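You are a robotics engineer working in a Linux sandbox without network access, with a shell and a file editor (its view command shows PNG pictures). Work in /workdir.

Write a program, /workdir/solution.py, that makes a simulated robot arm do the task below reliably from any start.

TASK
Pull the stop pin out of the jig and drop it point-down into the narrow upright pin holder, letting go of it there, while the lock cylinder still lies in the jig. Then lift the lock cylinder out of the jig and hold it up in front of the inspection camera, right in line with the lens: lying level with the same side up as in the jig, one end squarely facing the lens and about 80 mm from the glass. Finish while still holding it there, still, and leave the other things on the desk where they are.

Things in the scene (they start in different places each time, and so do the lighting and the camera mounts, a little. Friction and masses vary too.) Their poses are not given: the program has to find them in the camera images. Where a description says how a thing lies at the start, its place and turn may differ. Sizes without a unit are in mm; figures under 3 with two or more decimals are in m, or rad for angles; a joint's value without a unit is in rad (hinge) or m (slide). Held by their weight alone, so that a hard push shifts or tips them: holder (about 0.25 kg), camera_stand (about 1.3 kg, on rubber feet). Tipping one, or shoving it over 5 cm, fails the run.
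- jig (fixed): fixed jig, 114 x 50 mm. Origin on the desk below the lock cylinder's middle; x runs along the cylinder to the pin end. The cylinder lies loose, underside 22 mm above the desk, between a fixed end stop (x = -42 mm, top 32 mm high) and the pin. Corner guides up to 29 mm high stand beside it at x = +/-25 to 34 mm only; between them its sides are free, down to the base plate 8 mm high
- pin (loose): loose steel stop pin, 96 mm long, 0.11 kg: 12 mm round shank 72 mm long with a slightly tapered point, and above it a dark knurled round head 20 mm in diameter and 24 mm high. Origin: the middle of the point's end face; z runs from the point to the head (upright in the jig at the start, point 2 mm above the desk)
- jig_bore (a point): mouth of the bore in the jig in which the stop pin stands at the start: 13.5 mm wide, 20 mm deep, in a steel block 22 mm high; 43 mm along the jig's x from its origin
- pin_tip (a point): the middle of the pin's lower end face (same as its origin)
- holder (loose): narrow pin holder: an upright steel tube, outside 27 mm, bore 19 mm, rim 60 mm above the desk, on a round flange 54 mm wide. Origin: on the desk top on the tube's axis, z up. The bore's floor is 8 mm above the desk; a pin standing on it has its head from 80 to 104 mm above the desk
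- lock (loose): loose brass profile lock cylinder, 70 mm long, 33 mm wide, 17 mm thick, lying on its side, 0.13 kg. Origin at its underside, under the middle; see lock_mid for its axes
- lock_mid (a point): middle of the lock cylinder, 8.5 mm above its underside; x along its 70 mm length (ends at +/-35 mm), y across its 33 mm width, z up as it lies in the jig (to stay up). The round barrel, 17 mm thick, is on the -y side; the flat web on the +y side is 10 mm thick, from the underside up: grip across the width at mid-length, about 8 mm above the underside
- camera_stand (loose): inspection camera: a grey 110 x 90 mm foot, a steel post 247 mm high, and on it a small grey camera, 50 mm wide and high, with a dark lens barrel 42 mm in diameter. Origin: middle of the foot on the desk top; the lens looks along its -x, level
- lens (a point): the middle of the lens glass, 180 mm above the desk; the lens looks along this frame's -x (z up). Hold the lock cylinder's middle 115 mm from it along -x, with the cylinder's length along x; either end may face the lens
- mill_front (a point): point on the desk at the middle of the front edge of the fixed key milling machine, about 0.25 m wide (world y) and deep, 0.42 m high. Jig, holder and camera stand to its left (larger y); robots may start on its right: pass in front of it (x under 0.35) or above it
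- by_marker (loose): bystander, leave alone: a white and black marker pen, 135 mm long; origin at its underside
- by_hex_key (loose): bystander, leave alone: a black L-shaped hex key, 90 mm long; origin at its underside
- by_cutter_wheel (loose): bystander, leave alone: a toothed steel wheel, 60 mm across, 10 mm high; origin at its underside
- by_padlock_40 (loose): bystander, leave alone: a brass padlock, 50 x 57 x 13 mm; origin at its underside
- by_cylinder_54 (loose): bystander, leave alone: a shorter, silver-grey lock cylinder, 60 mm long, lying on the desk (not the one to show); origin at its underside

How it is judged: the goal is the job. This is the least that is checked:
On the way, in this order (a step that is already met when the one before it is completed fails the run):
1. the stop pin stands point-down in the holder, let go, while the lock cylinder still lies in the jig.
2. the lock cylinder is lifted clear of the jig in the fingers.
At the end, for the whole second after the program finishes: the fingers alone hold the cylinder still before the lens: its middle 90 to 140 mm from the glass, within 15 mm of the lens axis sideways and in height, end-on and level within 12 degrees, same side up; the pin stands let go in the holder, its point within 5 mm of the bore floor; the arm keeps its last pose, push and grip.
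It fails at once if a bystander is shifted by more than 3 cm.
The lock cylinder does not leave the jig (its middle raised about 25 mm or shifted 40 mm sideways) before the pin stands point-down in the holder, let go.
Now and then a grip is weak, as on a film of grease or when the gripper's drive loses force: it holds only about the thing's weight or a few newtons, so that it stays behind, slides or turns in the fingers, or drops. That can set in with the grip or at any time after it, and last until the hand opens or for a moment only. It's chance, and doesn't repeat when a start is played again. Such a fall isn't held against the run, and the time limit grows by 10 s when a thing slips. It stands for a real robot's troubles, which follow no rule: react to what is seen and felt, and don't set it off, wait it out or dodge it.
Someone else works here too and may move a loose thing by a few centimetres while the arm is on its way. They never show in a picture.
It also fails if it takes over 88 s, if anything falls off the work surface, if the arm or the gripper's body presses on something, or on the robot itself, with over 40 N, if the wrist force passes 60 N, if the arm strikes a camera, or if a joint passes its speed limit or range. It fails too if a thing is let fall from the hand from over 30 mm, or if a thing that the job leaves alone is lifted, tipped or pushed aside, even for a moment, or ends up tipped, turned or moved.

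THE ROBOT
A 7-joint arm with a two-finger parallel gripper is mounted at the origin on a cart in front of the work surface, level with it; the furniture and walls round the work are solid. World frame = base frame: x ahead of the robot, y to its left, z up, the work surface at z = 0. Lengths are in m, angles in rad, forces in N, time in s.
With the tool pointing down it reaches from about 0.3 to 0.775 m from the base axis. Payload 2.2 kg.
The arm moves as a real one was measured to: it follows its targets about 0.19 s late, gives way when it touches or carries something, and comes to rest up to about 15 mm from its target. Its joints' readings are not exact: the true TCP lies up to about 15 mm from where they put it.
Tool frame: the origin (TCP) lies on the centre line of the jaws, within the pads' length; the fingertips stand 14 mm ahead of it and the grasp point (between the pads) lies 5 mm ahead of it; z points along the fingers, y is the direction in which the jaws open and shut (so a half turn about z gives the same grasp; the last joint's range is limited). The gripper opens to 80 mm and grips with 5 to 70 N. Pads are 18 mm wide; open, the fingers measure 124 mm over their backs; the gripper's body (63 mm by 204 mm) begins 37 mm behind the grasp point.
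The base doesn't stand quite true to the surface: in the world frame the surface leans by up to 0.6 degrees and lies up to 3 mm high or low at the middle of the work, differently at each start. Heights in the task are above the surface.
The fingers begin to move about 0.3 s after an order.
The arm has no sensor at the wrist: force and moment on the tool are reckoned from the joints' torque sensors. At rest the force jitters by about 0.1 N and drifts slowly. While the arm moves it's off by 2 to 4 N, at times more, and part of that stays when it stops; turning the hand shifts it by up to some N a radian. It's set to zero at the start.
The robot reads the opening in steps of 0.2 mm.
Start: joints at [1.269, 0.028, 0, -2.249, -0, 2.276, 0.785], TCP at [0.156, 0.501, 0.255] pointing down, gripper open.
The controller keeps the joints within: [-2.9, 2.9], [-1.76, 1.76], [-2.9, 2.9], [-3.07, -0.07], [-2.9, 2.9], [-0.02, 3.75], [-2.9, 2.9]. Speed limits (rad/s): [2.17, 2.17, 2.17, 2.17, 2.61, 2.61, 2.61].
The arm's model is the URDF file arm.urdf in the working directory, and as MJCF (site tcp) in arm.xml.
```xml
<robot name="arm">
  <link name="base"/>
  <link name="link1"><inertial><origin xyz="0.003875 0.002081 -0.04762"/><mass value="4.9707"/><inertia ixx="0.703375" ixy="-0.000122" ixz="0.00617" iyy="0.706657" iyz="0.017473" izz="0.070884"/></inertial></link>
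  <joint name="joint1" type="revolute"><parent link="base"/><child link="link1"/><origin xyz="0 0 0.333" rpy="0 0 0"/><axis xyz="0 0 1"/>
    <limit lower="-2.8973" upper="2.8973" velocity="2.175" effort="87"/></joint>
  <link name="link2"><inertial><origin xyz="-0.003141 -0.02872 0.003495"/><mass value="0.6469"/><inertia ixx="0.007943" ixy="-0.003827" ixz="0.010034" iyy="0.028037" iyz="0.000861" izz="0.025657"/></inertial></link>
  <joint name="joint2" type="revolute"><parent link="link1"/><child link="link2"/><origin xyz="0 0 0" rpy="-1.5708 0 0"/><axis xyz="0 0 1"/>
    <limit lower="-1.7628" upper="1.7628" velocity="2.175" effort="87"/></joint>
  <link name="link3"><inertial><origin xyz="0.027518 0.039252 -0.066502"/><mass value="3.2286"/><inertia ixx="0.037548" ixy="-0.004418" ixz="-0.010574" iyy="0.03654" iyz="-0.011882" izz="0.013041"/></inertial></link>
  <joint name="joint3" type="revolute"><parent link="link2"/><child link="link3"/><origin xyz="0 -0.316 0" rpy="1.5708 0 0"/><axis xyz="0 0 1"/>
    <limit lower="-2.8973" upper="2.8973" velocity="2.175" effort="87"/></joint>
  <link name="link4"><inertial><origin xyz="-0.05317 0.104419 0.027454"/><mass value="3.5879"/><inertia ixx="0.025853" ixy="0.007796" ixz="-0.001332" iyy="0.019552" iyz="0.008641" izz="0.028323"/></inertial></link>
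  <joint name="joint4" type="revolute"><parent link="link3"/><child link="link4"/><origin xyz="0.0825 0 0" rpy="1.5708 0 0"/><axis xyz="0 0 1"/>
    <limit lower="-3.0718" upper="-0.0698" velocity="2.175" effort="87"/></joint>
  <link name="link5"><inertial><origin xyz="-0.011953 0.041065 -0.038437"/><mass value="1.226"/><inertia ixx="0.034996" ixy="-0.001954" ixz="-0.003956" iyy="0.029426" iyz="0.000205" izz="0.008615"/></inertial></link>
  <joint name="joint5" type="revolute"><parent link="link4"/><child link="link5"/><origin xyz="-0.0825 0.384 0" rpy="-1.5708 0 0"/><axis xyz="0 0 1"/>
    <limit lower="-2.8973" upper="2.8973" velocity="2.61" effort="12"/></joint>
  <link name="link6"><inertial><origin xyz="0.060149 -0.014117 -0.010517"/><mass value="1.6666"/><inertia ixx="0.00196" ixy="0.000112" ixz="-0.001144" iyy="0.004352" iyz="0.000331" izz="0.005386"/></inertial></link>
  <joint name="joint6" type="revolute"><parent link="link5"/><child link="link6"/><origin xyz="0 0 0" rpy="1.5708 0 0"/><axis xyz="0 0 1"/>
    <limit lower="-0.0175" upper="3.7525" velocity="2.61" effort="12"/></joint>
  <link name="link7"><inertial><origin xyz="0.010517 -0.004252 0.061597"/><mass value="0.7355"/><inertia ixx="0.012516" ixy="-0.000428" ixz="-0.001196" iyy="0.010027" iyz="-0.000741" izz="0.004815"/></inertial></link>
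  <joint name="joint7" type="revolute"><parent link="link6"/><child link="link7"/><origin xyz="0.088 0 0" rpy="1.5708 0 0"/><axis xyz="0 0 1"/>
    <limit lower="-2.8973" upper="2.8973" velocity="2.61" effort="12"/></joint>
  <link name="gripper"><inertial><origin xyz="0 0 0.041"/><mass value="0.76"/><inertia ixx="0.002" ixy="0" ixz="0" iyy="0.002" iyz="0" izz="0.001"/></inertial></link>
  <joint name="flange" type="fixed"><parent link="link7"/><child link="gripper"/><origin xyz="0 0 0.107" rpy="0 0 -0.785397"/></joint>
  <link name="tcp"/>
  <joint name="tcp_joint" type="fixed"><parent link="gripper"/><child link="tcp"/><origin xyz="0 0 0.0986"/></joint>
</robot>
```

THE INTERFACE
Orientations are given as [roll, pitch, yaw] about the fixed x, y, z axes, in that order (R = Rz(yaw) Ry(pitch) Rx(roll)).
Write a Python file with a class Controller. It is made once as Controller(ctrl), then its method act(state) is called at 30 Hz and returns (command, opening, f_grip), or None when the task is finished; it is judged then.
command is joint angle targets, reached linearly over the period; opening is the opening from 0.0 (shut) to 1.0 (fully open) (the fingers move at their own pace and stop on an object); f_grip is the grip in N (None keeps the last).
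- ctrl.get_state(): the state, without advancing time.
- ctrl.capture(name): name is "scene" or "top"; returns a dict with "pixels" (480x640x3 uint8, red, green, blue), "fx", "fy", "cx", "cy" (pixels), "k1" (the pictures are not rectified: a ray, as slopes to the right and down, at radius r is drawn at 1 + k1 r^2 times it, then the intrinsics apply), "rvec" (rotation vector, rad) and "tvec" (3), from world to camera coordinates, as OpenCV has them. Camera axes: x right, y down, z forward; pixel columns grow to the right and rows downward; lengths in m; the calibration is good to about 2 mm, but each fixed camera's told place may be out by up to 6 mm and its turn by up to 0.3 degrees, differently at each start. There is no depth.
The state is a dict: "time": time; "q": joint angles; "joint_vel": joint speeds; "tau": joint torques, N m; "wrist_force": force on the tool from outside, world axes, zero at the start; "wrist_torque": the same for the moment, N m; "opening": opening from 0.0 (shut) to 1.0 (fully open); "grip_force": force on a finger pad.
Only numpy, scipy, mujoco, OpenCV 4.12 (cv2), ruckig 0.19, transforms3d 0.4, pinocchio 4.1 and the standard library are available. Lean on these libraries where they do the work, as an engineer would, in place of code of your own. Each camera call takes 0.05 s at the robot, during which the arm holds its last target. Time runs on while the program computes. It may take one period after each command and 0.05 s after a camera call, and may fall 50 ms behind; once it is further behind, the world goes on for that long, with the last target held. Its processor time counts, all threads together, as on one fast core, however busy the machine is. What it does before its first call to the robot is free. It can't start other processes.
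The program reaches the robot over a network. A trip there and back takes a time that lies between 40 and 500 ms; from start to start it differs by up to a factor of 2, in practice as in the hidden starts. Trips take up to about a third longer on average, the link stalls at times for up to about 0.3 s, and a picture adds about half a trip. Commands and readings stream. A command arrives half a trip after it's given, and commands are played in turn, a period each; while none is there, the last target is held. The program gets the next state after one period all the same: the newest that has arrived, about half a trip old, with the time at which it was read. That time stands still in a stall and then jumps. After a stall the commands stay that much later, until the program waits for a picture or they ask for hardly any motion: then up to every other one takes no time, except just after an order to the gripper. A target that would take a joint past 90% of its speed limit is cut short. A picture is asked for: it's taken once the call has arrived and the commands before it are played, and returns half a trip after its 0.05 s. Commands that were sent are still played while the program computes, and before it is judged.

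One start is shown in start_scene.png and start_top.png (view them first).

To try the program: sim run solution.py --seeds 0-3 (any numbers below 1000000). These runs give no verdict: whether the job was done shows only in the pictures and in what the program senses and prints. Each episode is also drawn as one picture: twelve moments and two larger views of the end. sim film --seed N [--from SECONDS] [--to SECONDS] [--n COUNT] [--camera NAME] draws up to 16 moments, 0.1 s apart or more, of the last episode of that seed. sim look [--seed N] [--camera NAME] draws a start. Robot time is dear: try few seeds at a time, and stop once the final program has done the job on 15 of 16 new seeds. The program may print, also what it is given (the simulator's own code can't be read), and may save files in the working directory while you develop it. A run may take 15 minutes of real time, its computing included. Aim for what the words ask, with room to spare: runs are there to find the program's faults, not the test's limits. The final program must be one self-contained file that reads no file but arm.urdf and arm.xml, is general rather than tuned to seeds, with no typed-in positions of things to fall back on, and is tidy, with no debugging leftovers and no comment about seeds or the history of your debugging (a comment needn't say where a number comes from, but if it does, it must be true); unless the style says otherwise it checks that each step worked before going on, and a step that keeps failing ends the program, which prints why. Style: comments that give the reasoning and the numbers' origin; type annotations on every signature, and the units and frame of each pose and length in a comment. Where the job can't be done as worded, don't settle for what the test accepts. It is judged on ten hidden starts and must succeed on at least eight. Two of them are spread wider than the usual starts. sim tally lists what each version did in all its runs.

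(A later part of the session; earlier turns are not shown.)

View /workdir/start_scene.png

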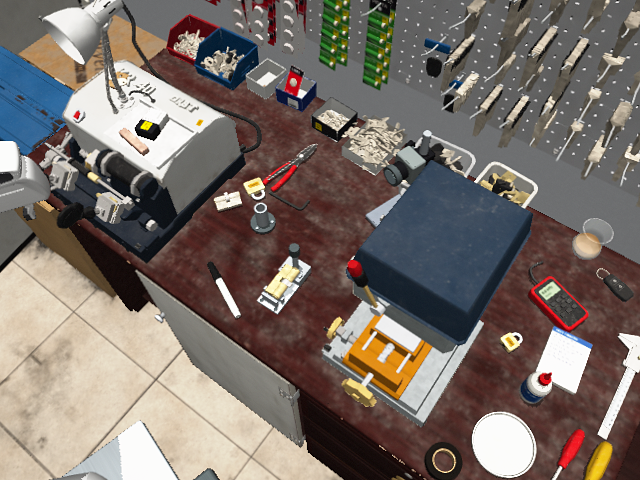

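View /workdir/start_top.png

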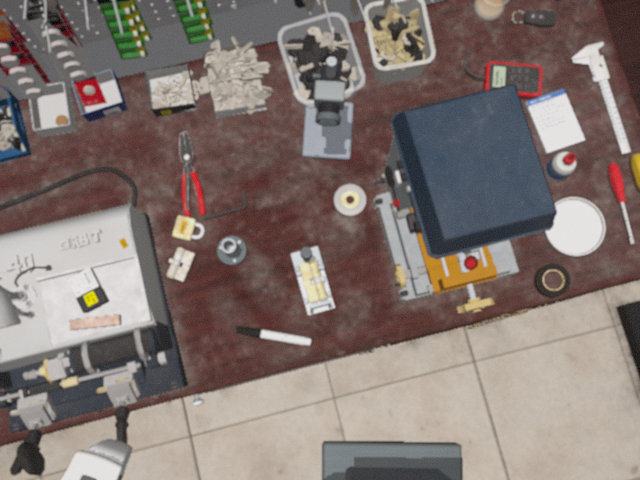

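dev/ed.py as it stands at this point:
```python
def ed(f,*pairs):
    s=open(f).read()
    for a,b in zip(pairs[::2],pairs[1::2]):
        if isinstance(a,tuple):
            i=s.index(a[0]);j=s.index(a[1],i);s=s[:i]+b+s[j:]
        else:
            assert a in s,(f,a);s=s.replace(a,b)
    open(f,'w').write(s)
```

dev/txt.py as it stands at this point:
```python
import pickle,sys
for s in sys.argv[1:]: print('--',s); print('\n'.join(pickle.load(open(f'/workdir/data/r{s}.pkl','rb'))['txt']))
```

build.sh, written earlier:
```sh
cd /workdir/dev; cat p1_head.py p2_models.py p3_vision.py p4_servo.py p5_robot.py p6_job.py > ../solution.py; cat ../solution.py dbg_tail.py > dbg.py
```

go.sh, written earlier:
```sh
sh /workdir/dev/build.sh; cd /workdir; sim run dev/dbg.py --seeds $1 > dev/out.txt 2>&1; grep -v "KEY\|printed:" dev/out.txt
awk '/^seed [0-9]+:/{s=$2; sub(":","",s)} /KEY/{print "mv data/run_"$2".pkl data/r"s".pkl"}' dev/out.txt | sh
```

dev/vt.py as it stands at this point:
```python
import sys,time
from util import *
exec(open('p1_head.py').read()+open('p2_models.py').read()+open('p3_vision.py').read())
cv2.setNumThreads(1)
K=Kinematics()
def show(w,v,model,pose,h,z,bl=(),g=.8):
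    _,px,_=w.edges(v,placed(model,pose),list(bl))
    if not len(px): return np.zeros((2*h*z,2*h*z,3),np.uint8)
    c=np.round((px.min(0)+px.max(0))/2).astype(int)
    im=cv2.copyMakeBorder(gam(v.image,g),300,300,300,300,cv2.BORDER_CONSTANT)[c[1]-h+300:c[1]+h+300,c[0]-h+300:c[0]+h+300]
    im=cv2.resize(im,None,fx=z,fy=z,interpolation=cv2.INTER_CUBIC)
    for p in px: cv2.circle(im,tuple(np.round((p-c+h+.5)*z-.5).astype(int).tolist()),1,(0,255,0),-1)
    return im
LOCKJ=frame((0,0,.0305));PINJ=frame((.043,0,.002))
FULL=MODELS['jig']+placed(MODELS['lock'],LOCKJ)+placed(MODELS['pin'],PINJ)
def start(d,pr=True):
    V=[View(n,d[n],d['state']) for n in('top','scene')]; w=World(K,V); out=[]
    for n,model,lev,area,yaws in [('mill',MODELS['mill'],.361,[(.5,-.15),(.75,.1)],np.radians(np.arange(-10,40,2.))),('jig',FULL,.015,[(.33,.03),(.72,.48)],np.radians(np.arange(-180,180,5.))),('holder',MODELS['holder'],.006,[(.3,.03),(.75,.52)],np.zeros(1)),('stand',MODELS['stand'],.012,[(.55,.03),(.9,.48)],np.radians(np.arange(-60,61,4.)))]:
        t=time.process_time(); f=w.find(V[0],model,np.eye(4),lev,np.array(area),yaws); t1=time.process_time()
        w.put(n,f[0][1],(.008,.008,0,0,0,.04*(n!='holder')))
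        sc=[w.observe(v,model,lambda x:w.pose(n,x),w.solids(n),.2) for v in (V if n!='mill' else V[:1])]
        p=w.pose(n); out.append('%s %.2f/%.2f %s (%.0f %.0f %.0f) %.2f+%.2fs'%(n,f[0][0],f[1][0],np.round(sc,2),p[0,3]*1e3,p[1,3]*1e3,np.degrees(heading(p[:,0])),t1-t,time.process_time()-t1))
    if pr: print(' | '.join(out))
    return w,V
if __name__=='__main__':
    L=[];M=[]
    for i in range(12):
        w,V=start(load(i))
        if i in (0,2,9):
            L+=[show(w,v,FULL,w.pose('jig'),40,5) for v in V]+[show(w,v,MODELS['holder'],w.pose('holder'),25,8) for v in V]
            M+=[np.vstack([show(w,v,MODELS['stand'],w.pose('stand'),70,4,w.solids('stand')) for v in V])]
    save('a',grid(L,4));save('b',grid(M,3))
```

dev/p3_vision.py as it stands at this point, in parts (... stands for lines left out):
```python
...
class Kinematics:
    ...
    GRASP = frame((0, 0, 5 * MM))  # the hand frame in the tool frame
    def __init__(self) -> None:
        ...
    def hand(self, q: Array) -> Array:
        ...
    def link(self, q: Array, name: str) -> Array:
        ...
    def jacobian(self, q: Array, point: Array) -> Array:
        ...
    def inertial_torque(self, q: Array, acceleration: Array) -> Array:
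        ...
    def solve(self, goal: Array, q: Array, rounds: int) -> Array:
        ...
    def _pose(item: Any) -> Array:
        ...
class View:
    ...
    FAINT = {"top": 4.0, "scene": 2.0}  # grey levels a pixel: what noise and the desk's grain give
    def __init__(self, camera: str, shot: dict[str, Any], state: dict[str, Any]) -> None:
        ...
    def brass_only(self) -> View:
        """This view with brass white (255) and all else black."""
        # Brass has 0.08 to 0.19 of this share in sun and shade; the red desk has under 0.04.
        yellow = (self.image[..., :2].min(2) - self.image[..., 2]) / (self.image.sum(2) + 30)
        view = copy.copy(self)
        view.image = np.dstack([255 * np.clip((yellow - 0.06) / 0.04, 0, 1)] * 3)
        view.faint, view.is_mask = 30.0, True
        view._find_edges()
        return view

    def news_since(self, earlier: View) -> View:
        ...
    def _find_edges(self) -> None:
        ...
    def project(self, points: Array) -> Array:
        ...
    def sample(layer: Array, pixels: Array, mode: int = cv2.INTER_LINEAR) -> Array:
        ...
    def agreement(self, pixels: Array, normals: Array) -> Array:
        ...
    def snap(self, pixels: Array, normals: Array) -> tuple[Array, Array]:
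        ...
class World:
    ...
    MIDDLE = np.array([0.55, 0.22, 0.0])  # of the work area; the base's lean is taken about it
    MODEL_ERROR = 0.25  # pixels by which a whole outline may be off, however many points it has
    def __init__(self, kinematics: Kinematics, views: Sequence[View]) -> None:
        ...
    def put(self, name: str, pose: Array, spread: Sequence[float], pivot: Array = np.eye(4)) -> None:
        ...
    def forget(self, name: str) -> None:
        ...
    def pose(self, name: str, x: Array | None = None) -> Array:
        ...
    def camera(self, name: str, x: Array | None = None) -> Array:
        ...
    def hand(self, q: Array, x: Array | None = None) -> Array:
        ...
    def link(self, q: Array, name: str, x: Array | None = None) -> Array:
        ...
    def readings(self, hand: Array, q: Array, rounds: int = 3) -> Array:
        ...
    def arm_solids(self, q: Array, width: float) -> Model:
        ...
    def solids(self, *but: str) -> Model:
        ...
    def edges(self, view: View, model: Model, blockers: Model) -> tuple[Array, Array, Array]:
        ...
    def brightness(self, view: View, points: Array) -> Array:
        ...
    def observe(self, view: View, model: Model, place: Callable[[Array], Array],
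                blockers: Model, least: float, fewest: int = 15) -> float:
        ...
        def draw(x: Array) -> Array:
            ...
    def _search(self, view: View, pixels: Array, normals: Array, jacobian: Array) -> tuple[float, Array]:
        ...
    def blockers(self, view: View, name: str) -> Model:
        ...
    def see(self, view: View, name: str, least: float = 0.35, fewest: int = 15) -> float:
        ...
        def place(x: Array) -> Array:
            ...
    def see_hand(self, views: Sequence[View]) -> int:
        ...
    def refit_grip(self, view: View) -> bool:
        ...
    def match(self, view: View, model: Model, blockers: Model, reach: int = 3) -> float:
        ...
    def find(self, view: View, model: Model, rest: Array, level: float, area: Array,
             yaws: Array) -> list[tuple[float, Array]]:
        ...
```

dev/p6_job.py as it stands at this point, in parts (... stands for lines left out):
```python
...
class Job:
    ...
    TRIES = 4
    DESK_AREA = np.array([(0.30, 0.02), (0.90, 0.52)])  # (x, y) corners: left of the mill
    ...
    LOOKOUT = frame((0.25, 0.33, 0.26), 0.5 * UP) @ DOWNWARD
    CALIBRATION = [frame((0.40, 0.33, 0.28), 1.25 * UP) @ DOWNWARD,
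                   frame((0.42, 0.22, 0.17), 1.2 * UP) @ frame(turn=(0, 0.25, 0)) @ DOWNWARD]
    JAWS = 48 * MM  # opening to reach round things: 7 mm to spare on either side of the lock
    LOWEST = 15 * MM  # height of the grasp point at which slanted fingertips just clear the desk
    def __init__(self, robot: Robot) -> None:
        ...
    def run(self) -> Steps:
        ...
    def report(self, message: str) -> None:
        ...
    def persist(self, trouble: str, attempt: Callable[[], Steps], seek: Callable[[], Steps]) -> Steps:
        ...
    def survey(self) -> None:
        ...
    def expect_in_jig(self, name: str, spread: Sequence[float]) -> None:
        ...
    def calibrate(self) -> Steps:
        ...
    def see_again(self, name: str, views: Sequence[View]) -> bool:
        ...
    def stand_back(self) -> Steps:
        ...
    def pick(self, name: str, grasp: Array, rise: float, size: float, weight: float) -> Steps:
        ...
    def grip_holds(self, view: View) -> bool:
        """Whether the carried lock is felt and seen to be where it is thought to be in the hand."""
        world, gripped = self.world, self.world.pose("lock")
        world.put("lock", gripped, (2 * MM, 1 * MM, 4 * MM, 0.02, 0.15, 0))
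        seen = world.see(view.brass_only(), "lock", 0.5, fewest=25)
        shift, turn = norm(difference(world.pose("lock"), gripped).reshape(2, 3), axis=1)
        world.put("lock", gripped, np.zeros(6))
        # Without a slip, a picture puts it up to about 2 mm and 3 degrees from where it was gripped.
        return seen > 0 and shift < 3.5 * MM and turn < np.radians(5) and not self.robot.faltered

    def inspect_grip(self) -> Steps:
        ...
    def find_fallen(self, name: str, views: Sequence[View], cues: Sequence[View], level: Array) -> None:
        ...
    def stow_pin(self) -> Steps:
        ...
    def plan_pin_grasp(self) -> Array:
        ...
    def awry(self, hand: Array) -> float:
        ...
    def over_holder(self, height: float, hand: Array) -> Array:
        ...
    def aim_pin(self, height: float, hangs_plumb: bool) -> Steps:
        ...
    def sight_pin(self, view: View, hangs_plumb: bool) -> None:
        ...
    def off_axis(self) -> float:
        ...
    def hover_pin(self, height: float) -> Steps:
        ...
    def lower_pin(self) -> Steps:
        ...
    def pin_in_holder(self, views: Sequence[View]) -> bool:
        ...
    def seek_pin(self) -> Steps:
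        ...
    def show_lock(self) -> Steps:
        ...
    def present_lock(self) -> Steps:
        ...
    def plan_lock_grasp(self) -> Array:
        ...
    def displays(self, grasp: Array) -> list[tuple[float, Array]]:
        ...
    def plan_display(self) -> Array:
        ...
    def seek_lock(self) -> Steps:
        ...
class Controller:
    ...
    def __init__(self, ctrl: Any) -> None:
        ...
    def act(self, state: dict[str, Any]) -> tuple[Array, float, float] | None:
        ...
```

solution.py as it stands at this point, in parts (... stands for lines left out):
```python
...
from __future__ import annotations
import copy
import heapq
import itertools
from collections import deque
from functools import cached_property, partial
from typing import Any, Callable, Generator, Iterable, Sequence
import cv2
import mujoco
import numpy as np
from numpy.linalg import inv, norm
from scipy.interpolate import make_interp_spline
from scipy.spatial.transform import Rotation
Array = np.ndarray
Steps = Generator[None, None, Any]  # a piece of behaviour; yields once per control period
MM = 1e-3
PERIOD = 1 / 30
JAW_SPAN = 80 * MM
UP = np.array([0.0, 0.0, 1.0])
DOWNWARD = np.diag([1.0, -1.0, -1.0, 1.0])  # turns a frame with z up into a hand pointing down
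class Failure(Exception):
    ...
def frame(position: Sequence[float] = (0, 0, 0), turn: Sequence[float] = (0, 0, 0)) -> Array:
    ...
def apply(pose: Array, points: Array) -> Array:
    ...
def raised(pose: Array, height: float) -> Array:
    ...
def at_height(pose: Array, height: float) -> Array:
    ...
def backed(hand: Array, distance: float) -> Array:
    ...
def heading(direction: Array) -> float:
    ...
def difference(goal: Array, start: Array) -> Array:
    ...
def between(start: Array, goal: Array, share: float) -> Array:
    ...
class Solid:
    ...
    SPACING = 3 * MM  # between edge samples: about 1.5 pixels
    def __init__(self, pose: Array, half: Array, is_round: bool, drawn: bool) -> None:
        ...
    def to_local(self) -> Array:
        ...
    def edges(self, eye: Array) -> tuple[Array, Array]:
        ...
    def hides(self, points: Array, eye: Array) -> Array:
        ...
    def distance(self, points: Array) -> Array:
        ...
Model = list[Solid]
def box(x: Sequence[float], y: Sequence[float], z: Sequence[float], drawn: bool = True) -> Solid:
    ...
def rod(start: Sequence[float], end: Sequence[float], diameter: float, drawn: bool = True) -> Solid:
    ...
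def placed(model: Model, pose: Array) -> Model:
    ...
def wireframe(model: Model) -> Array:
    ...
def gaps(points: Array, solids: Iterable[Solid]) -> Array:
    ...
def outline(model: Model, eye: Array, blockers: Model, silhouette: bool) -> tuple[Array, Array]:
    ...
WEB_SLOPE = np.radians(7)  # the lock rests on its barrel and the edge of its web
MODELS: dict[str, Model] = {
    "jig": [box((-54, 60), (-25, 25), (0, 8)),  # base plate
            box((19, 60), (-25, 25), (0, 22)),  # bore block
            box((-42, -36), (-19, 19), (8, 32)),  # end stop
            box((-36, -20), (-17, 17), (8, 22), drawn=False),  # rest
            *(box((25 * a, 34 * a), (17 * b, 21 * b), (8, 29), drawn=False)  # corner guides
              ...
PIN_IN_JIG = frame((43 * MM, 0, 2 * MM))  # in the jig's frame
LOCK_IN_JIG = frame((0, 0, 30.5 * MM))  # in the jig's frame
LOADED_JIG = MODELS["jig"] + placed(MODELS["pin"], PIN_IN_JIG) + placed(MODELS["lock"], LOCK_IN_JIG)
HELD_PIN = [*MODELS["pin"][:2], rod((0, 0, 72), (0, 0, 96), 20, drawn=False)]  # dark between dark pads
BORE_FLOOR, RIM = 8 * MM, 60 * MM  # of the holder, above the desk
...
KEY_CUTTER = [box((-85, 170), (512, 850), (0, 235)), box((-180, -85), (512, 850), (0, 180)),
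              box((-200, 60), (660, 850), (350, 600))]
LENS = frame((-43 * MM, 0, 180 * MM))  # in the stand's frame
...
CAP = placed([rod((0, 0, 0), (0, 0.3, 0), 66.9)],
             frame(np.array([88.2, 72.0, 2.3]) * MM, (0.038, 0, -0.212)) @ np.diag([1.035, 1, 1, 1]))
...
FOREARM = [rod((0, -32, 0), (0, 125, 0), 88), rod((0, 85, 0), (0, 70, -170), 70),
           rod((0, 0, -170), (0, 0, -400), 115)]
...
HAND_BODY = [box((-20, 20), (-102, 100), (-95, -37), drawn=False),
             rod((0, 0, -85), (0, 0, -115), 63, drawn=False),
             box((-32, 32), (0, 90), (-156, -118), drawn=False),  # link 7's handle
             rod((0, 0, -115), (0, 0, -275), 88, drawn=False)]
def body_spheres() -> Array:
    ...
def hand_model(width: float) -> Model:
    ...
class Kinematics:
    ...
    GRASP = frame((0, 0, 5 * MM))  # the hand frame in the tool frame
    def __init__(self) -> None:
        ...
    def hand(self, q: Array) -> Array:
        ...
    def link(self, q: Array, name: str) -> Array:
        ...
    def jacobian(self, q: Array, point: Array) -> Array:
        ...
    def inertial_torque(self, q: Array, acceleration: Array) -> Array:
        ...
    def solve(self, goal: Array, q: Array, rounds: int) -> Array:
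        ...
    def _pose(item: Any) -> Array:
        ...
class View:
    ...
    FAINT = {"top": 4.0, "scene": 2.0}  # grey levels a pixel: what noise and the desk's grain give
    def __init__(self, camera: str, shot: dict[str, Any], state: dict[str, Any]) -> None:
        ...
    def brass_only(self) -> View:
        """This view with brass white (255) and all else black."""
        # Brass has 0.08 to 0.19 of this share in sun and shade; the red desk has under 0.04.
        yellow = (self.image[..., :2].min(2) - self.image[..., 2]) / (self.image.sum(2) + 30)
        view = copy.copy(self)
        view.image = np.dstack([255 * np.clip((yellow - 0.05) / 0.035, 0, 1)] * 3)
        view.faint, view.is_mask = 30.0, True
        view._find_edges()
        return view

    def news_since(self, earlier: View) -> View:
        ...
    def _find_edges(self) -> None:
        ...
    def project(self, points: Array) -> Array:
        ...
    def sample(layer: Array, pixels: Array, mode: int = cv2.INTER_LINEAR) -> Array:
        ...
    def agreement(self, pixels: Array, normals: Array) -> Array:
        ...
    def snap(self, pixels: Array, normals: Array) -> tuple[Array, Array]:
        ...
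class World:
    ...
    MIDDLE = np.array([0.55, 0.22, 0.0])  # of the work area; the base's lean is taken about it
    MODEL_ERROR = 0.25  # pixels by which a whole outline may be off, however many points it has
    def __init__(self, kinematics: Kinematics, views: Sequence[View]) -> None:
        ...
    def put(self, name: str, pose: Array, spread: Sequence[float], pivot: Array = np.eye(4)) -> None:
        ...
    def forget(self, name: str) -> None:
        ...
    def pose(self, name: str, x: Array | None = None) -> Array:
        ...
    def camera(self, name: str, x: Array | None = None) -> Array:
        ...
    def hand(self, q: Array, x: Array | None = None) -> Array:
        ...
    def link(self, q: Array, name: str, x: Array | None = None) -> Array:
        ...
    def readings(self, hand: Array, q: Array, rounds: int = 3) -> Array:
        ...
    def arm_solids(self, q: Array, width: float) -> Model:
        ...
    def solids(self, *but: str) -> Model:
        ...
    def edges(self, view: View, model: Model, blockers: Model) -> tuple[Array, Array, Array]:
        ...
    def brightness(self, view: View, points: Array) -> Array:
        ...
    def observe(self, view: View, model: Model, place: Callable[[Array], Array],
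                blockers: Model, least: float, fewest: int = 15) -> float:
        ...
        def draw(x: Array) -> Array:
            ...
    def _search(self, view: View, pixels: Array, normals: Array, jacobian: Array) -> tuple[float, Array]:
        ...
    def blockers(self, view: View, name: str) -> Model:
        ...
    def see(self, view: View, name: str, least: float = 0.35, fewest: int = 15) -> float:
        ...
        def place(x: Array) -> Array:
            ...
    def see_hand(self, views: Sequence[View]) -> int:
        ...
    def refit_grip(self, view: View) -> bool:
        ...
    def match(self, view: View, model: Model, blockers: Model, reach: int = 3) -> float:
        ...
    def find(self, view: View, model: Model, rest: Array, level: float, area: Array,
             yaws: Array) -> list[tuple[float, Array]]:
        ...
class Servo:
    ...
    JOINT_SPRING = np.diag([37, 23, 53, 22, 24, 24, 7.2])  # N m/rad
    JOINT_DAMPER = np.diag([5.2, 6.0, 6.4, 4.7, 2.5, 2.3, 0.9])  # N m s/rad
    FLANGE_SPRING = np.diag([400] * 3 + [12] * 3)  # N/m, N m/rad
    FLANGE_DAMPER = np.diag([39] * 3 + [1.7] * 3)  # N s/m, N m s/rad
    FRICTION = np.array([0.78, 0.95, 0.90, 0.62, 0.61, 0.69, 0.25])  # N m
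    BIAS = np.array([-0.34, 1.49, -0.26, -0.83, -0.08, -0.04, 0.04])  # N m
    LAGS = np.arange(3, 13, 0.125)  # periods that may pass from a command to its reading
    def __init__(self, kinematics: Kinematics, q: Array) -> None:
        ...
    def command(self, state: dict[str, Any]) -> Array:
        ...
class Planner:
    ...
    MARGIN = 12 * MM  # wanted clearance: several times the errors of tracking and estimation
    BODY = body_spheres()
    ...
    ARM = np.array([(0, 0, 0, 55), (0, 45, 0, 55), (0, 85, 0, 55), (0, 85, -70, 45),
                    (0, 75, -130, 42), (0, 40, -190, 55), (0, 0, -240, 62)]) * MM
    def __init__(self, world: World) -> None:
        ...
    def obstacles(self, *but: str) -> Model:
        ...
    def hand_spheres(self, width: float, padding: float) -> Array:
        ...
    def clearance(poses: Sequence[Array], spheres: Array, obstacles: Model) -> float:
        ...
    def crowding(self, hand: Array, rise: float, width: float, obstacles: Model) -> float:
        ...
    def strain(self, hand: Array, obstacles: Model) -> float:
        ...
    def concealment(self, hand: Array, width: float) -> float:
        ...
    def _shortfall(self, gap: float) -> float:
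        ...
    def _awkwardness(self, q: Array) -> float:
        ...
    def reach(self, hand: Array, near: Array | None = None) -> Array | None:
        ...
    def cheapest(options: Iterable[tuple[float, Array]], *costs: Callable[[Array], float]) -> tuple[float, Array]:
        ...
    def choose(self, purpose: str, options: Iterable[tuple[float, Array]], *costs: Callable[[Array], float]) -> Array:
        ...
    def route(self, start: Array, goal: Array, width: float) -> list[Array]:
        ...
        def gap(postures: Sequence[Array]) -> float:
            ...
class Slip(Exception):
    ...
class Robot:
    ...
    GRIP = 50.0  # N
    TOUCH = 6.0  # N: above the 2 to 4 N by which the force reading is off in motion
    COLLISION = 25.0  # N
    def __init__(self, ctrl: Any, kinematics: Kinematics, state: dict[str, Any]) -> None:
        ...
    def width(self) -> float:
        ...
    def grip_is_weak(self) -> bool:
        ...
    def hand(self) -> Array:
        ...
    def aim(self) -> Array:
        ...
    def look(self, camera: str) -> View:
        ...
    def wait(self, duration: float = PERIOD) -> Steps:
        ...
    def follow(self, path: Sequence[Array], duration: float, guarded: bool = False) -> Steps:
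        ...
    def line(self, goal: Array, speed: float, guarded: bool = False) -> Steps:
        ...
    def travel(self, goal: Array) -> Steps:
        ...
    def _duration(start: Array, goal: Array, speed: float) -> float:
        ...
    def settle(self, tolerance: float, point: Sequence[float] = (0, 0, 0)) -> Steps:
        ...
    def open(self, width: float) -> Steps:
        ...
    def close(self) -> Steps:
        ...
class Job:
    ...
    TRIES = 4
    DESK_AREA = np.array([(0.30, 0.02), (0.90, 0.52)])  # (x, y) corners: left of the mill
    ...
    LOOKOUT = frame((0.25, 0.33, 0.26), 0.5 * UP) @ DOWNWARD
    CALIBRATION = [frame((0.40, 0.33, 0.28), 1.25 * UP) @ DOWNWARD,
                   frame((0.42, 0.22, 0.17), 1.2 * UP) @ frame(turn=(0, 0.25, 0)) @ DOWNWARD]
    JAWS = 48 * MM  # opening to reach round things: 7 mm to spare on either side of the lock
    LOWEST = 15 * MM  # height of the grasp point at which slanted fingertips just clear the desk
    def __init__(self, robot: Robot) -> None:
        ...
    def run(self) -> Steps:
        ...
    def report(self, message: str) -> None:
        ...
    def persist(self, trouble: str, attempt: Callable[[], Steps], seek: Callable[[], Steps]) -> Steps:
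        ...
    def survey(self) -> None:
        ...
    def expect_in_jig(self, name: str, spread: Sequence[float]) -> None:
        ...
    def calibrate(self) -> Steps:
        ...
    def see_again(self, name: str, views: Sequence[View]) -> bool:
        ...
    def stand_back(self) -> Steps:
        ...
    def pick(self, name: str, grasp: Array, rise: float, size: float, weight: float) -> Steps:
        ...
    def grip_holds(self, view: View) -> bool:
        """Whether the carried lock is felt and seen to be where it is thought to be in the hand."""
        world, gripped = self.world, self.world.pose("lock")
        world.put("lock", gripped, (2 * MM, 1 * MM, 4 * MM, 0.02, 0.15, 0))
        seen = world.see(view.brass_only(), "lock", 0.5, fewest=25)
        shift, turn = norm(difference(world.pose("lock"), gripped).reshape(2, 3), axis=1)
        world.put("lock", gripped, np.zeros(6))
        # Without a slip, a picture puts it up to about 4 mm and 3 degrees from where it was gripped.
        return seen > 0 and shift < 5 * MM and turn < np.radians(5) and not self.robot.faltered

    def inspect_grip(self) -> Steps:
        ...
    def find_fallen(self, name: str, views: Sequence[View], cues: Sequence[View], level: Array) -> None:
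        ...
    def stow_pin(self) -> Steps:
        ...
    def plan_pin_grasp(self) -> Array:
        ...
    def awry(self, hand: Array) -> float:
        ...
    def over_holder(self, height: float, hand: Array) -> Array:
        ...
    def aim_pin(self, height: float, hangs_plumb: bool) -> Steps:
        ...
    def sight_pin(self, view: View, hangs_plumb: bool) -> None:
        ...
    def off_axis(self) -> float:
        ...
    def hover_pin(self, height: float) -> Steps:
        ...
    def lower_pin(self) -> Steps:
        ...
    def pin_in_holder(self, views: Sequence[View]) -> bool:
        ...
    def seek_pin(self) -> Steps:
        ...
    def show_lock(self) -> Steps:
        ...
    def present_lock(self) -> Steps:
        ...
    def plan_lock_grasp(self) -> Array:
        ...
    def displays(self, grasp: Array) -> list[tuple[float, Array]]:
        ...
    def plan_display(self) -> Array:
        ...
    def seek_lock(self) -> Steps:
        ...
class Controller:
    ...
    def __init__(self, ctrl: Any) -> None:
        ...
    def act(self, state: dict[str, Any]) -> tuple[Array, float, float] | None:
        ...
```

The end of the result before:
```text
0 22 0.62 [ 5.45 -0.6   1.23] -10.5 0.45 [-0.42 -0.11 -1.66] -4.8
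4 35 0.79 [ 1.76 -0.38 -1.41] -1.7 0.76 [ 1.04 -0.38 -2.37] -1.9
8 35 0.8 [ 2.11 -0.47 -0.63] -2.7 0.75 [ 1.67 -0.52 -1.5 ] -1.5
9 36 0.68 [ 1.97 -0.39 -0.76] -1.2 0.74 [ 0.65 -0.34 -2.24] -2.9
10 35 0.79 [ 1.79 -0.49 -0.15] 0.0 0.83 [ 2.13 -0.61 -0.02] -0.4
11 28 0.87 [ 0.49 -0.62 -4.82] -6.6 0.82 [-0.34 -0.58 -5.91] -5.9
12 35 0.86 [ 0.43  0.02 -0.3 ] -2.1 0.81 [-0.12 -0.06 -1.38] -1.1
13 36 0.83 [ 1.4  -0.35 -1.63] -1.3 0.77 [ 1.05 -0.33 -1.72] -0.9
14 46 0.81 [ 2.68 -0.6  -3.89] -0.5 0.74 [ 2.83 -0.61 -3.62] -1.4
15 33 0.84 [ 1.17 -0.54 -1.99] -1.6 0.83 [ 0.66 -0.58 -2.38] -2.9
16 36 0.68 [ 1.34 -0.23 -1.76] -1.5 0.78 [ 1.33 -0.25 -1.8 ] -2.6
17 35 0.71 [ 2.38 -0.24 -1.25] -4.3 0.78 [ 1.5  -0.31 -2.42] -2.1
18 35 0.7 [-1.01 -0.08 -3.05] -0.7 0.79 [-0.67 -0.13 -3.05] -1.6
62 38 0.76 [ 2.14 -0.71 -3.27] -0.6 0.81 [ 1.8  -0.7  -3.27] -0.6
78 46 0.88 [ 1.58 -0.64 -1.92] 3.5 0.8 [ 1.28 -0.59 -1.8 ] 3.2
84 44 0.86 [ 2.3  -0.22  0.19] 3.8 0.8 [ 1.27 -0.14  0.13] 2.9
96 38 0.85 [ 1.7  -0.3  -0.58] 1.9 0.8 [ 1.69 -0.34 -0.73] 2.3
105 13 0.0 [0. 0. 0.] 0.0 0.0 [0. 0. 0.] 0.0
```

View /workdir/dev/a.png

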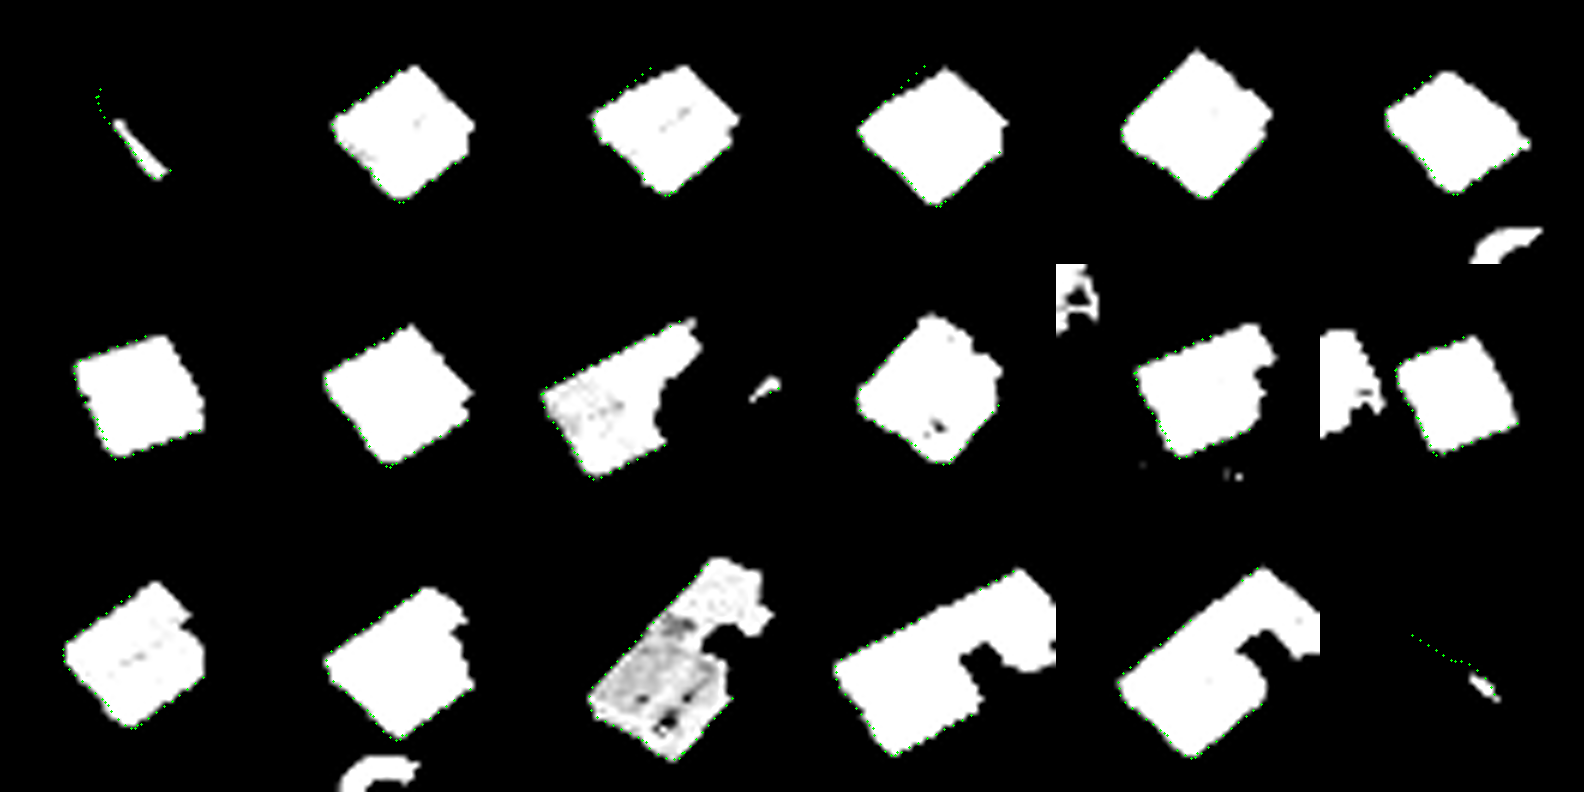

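```bash
cd /workdir/dev; python - <<'E'
from ed import ed
ed('p3_vision.py','Brass has 0.10 to 0.19','Brass has 0.08 to 0.19','(yellow - 0.06) / 0.04','(yellow - 0.05) / 0.035')
ed('p6_job.py','up to about 2 mm and 3 degrees','up to about 4 mm and 3 degrees','shift < 3.5 * MM','shift < 5 * MM')
E
cat > inj.py <<'E'

_a2=Controller.act
def act2(s,st):
    r=_a2(s,st)
    if r is None: return r
    if not hasattr(s,'rng'): s.rng=np.random.default_rng(int(abs(REC['shots'][0][1]['tvec'][0])*1e7)); s.T=s.rng.uniform(*SPAN); s.n=0; s.left=12
    if s.robot.world.carried==WHAT: s.n+=1
    if s.n>s.T*30 and s.left>0:
        s.left-=1
        if s.left==11: print('inject',WHAT,round(st['time'],1),s.robot.hand[:3,3]*1e3)
        return r[0],(s.robot.held_width+.004)/.08,r[2]
    return r
Controller.act=act2
Job.grip_holds=lambda s,v: False
E
sed 's#sh /workdir/dev/build.sh;#sh /workdir/dev/build.sh; (echo "$2"; cat /workdir/dev/inj.py) >> /workdir/dev/dbg.py;#' go.sh > goi.sh
sh goi.sh 20-22 "WHAT='pin';SPAN=(1.3,2.6)"; sh goi.sh 23-25 "WHAT='lock';SPAN=(1.2,2.8)"; python txt.py 20 21 22 23 24 25| grep  "pick\| lock 0\| pin 0\|refit\|--"
```

```text
seed 20: ran (55.36 s, 6.45 s of it while the program computed)
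  peaks (forces smoothed over 0.04 s; joint_speed as a share of its limit): {'wrist_N': 4.15, 'joint_speed': 0.58}; upsets: ['holder was moved 26 mm at 3.3 s']
    inject pin 12.0 [516.9 287.2 178.2]
     13.0 s  the holder has moved by 29 mm
     13.2 s  the pin slipped from the fingers
     17.4 s  the pin stands in the holder
     25.0 s  poor grip on the lock: 31.9 mm, 24 N
     30.1 s  taking a closer look at the lock in the fingers
     35.8 s  taking a closer look at the lock in the fingers
     41.1 s  taking a closer look at the lock in the fingers
     46.5 s  taking a closer look at the lock in the fingers
     51.7 s  taking a closer look at the lock in the fingers
    Giving up: the lock cylinder doesn't come to rest before the lens
seed 21: ran (19.8 s, 3.58 s of it while the program computed)
  peaks (forces smoothed over 0.04 s; joint_speed as a share of its limit): {'wrist_N': 1.58, 'joint_speed': 0.42}
    inject pin 11.8 [552.1 157.  178.4]
     12.7 s  the pin slipped from the fingers
     16.9 s  the pin has fallen to [585. 201.  29.] mm
    Giving up: the hand has no room or reach to grip the pin
seed 22: ran (19.82 s, 3.43 s of it while the program computed)
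  peaks (forces smoothed over 0.04 s; joint_speed as a share of its limit): {'wrist_N': 3.58, 'joint_speed': 0.59}
    inject pin 12.0 [545.8 211.2 178.1]
     12.9 s  the pin slipped from the fingers
     17.0 s  the pin has fallen to [545. 257.   4.] mm
    Giving up: the hand has no room or reach to grip the pin
seed 20 drawn, picture: /workdir/pics/film_50_20.png
seed 21 drawn, picture: /workdir/pics/film_50_21.png
seed 22 drawn, picture: /workdir/pics/film_50_22.png
3 run
seed 23: ran (40.59 s, 5.59 s of it while the program computed)
  peaks (forces smoothed over 0.04 s; joint_speed as a share of its limit): {'wrist_N': 2.77, 'joint_speed': 0.57}; upsets: ['holder was moved 27 mm at 3.3 s']
     13.3 s  the holder has moved by 26 mm
     20.1 s  the pin stands in the holder
    inject lock 30.0 [537.8 267.1 132.3]
     30.9 s  the lock slipped from the fingers
     36.4 s  the pin stands in the holder
     36.4 s  the lock has fallen to [594. 438.  30.] mm
    Giving up: the hand has no room or reach to grip the lock and show it
seed 24: ran (60.81 s, 8.39 s of it while the program computed)
  peaks (forces smoothed over 0.04 s; joint_speed as a share of its limit): {'wrist_N': 14.04, 'joint_speed': 0.51}; upsets: ['holder was moved 35 mm at 5.0 s']
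     13.4 s  the holder has moved by 35 mm
     20.6 s  the pin stands in the holder
    inject lock 29.1 [571.3 205.8 174.7]
     30.1 s  the grip has gone weak: setting the lock down to grip it again
     30.6 s  the lock slipped from the fingers
     33.8 s  the pin stands in the holder
     33.8 s  the lock has fallen to [561. 181.   9.] mm
     39.8 s  the hand landed on something on its way to the lock
     43.3 s  the pin stands in the holder
     43.3 s  the lock has fallen to [561. 181.   9.] mm
     53.0 s  poor grip on the lock: 15.1 mm, 42 N
     57.2 s  the pin stands in the holder
     57.2 s  the lock has fallen to [593. 441.  29.] mm
    Giving up: the hand has no room or reach to grip the lock and show it
seed 25: ran (35.83 s, 4.34 s of it while the program computed)
  peaks (forces smoothed over 0.04 s; joint_speed as a share of its limit): {'wrist_N': 3.37, 'joint_speed': 0.48}
     17.1 s  the pin stands in the holder
    inject lock 26.3 [580.1 203.7 171.2]
     27.2 s  the lock slipped from the fingers
     32.8 s  the pin stands in the holder
     32.8 s  the lock has fallen to [522. 154.   9.] mm
    Giving up: the lock cylinder has landed upside down
seed 23 drawn, picture: /workdir/pics/film_53_23.png
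seed 24 drawn, picture: /workdir/pics/film_53_24.png
seed 25 drawn, picture: /workdir/pics/film_53_25.png
3 run
-- 20
  6.1 pick pin [-0. -0. 83.] rpy [ 0.   0.  61.4] clear 74.8 [ 0.5  0.5 -0.  -2.  -0.   2.6  0.2]
 10.0 picked True width 17.7 49.933314733207226 [0.1 0.  0.4]
 13.0 #8 scene pin 0.22 n=49 NO [427.4 389.1  97.7] d [0. 0. 0.] [0. 0. 0.]
 17.4 #10 scene pin 0.28 n=53 NO [403.7 404.    8. ] d [0. 0. 0.] [0. 0. 0.]
 17.6 pick lock [-0.  0. -2.] rpy [ -7.    0.  -13.6] clear 35.9 [ 0.6  0.6 -0.  -2.1 -0.2  2.6  1.7]
 26.7 picked True width 31.6 49.99975997948127 [-1.1  0.   1.4]
 31.9 #17 scene lock 0.47 n=52 NO [575.9 302.3 178.6] d [0. 0. 0.] [0. 0. 0.]
   refit False [-0.  0.  0.] [-0. -0. -0.]
 37.7 #20 scene lock 0.47 n=69 NO [574.6 302.7 177.6] d [0. 0. 0.] [0. 0. 0.]
   refit False [-0.  0.  0.] [-0. -0. -0.]
 43.1 #23 scene lock 0.43 n=70 NO [574.2 306.1 178.9] d [0. 0. 0.] [0. 0. 0.]
   refit False [-0.  0.  0.] [-0. -0. -0.]
 48.4 #26 scene lock 0.39 n=58 NO [572.4 304.8 178.3] d [0. 0. 0.] [0. 0. 0.]
   refit False [-0.  0.  0.] [-0. -0. -0.]
 53.6 #29 scene lock 0.39 n=59 NO [571.8 304.9 177.9] d [0. 0. 0.] [0. 0. 0.]
   refit False [-0.  0.  0.] [-0. -0. -0.]
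-- 21
  5.8 pick pin [-0.  0. 83.] rpy [ 0.   0.  67.1] clear 13.6 [ 0.3  0.5 -0.  -2.1 -0.   2.6 -0.1]
 10.1 picked True width 17.7 49.96092349290848 [0.1 0.  0.5]
 16.9 #9 scene pin 0.11 n=70 NO [552.7 156.7   2. ] d [0. 0. 0.] [0. 0. 0.]
 16.8 #8 top pin 0.56 n=119 ok [584.  201.4  32.9] d [-2.3 -0.3 -2.2] [ 0.5 -1.1 -2. ]
 16.9 #9 scene pin 0.63 n=118 ok [584.6 200.6  29.5] d [ 0.6 -0.9 -3.4] [ 1.4 -0.8  0.5]
-- 22
  6.5 pick pin [ 0.  0. 83.] rpy [ 0.   0.  48.5] clear 50.7 [ 0.4  0.5 -0.  -2.1 -0.   2.6  0.3]
 10.4 picked True width 17.7 49.91625130176544 [0.  0.  0.9]
 17.0 #9 scene pin 0.04 n=71 NO [546.7 211.4   2. ] d [0. 0. 0.] [0. 0. 0.]
 16.8 #8 top pin 0.65 n=98 ok [544.6 257.3   4.5] d [1.6 0.6 1.1] [-1.5 -0.5  2.3]
 17.0 #9 scene pin 0.58 n=119 ok [544.8 257.2   4.1] d [ 0.2 -0.2 -0.4] [-1.4 -0.2 -0.1]
-- 23
  5.8 pick pin [-0.  0. 83.] rpy [ 0.   0.  49.9] clear 71.9 [ 0.4  0.6 -0.  -1.9 -0.   2.5  0.3]
 10.1 picked True width 17.7 49.91647940129042 [0.1 0.  0.6]
 13.3 #8 scene pin 0.59 n=50 ok [483.6 372.5  94.6] d [-0.7  0.4 -0.3] [0.  0.1 0. ]
 15.4 #9 scene pin 0.54 n=51 ok [506.9 388.5  88.9] d [ 0.1 -0.2 -2.4] [-0.1 -0.2  0. ]
 20.1 #12 scene pin 0.50 n=53 ok [505.7 388.1   8. ] d [ 0. -0.  0.] [-0.1  0.3  0. ]
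 20.2 pick lock [-0.  0.  0.] rpy [-22.   -0.  -25.1] clear 28.3 [ 0.5  0.7 -0.  -1.7 -0.3  2.1  1.9]
 27.9 picked True width 31.3 49.985076471800376 [-0.  0.  2.]
 36.4 #18 scene pin 0.53 n=53 ok [505.7 388.1   8. ] d [ 0. -0.  0.] [-0.1  0.2  0. ]
 36.2 #17 top lock 0.57 n=124 ok [594.4 438.   30.1] d [-3.2  0.3 -1.9] [ 0.8 -4.   0.9]
 36.4 #18 scene lock 0.17 n=123 NO [594.4 438.   30.1] d [0. 0. 0.] [0. 0. 0.]
-- 24
  6.0 pick pin [ 0.  0. 83.] rpy [ 0.  0. 87.] clear 21.8 [ 0.2  0.4 -0.  -2.2 -0.   2.6 -0.5]
 10.4 picked True width 17.9 49.36949148774147 [1.2 0.  0.7]
 13.4 #8 scene pin 0.79 n=48 ok [533.8 286.4  91. ] d [ 1.1 -0.9 -4.1] [-0.3 -0.4 -0. ]
 14.4 #9 scene pin 0.76 n=47 ok [500.7 269.9  97.4] d [ 0.3 -0.1  0.6] [-0.  -0.1 -0. ]
 20.6 #12 scene pin 0.68 n=52 ok [501.9 272.    8. ] d [0.3 0.4 0. ] [ 1.  -0.8  0. ]
 20.8 pick lock [ 0. -0. -2.] rpy [-7.  0. 12.] clear 20.4 [ 0.3  0.5 -0.  -2.3 -0.3  2.8  1.1]
 26.2 picked True width 31.7 49.93160809663095 [-0.7  0.   0.6]
 33.8 #20 scene pin 0.67 n=52 ok [501.9 271.4   8. ] d [0.3 0.2 0. ] [ 0.7 -0.2  0. ]
 33.6 #19 top lock 0.80 n=89 ok [560.8 180.9   8.9] d [ 0.5 -1.1  0.9] [-0.6 -0.3  0.8]
 33.8 #20 scene lock 0.77 n=96 ok [561.2 180.7   9. ] d [ 0.4 -0.2  0.2] [1.  0.5 0.3]
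 35.6 pick lock [-5.1  0.   5.9] rpy [ -7.    0.5 -62.9] clear 29.3 [ 0.3  0.7 -0.  -1.9 -0.   2.5  2.2]
 39.8 picked False width 48.1 5.955473921358134 [558.9 185.2  14.9]
 43.3 #25 scene pin 0.67 n=52 ok [501.6 271.7   8. ] d [0.3 0.2 0. ] [ 0.7 -0.2  0. ]
 43.1 #24 top lock 0.79 n=89 ok [560.8 180.9   8.9] d [ 0.5 -1.1  0.9] [-0.6 -0.3  0.9]
 43.3 #25 scene lock 0.77 n=96 ok [561.1 180.8   9. ] d [ 0.3 -0.1  0.1] [1.1 0.5 0.3]
 45.2 pick lock [-5.1  0.   6. ] rpy [ -7.    0.6 -62.8] clear 29.3 [ 0.3  0.7 -0.  -1.9 -0.   2.5  2.2]
 53.8 picked False width 46.4 0.921062861068549 [558.8 185.2  14.9]
 57.2 #30 scene pin 0.67 n=52 ok [501.4 271.8   8. ] d [0.3 0.2 0. ] [ 0.7 -0.1  0. ]
 57.0 #29 top lock 0.58 n=124 ok [593.  441.2  30.8] d [-5.   5.2  0.8] [-5.   4.2  1.4]
 57.2 #30 scene lock 0.47 n=53 ok [593.1 440.8  28.8] d [ 0.2 -0.5 -2. ] [0.8 0.2 0.4]
-- 25
  5.7 pick pin [ 0.  0. 83.] rpy [ 0.   0.  54.3] clear 51.4 [ 0.4  0.5 -0.  -2.  -0.   2.5  0.3]
  9.6 picked True width 17.7 49.90742851048708 [0.1 0.  0.6]
 12.5 #8 scene pin 0.72 n=50 ok [475.6 368.5  95.5] d [-1.1  0.5  0.1] [0.1 0.3 0. ]
 17.1 #11 scene pin 0.44 n=53 NO [477.6 367.2   8. ] d [0. 0. 0.] [0. 0. 0.]
 17.2 pick lock [ 0.  0. -2.] rpy [-7.2 14.9  7.4] clear 13.4 [ 0.4  0.7 -0.  -1.8 -0.1  2.2  1.1]
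 23.6 picked True width 31.7 49.91720098945734 [-0.1 -0.   2.2]
 32.8 #19 scene pin 0.48 n=53 ok [477.  367.1   8. ] d [-0.4 -0.2  0. ] [-0.7  1.5  0. ]
 32.7 #18 top lock 0.78 n=89 ok [522.5 154.4   8.7] d [0.2 0.5 0.6] [-0.1 -1.7  0. ]
 32.8 #19 scene lock 0.77 n=121 ok [522.5 154.4   9.2] d [0.  0.  0.5] [ 0.   0.  -0.4]
```

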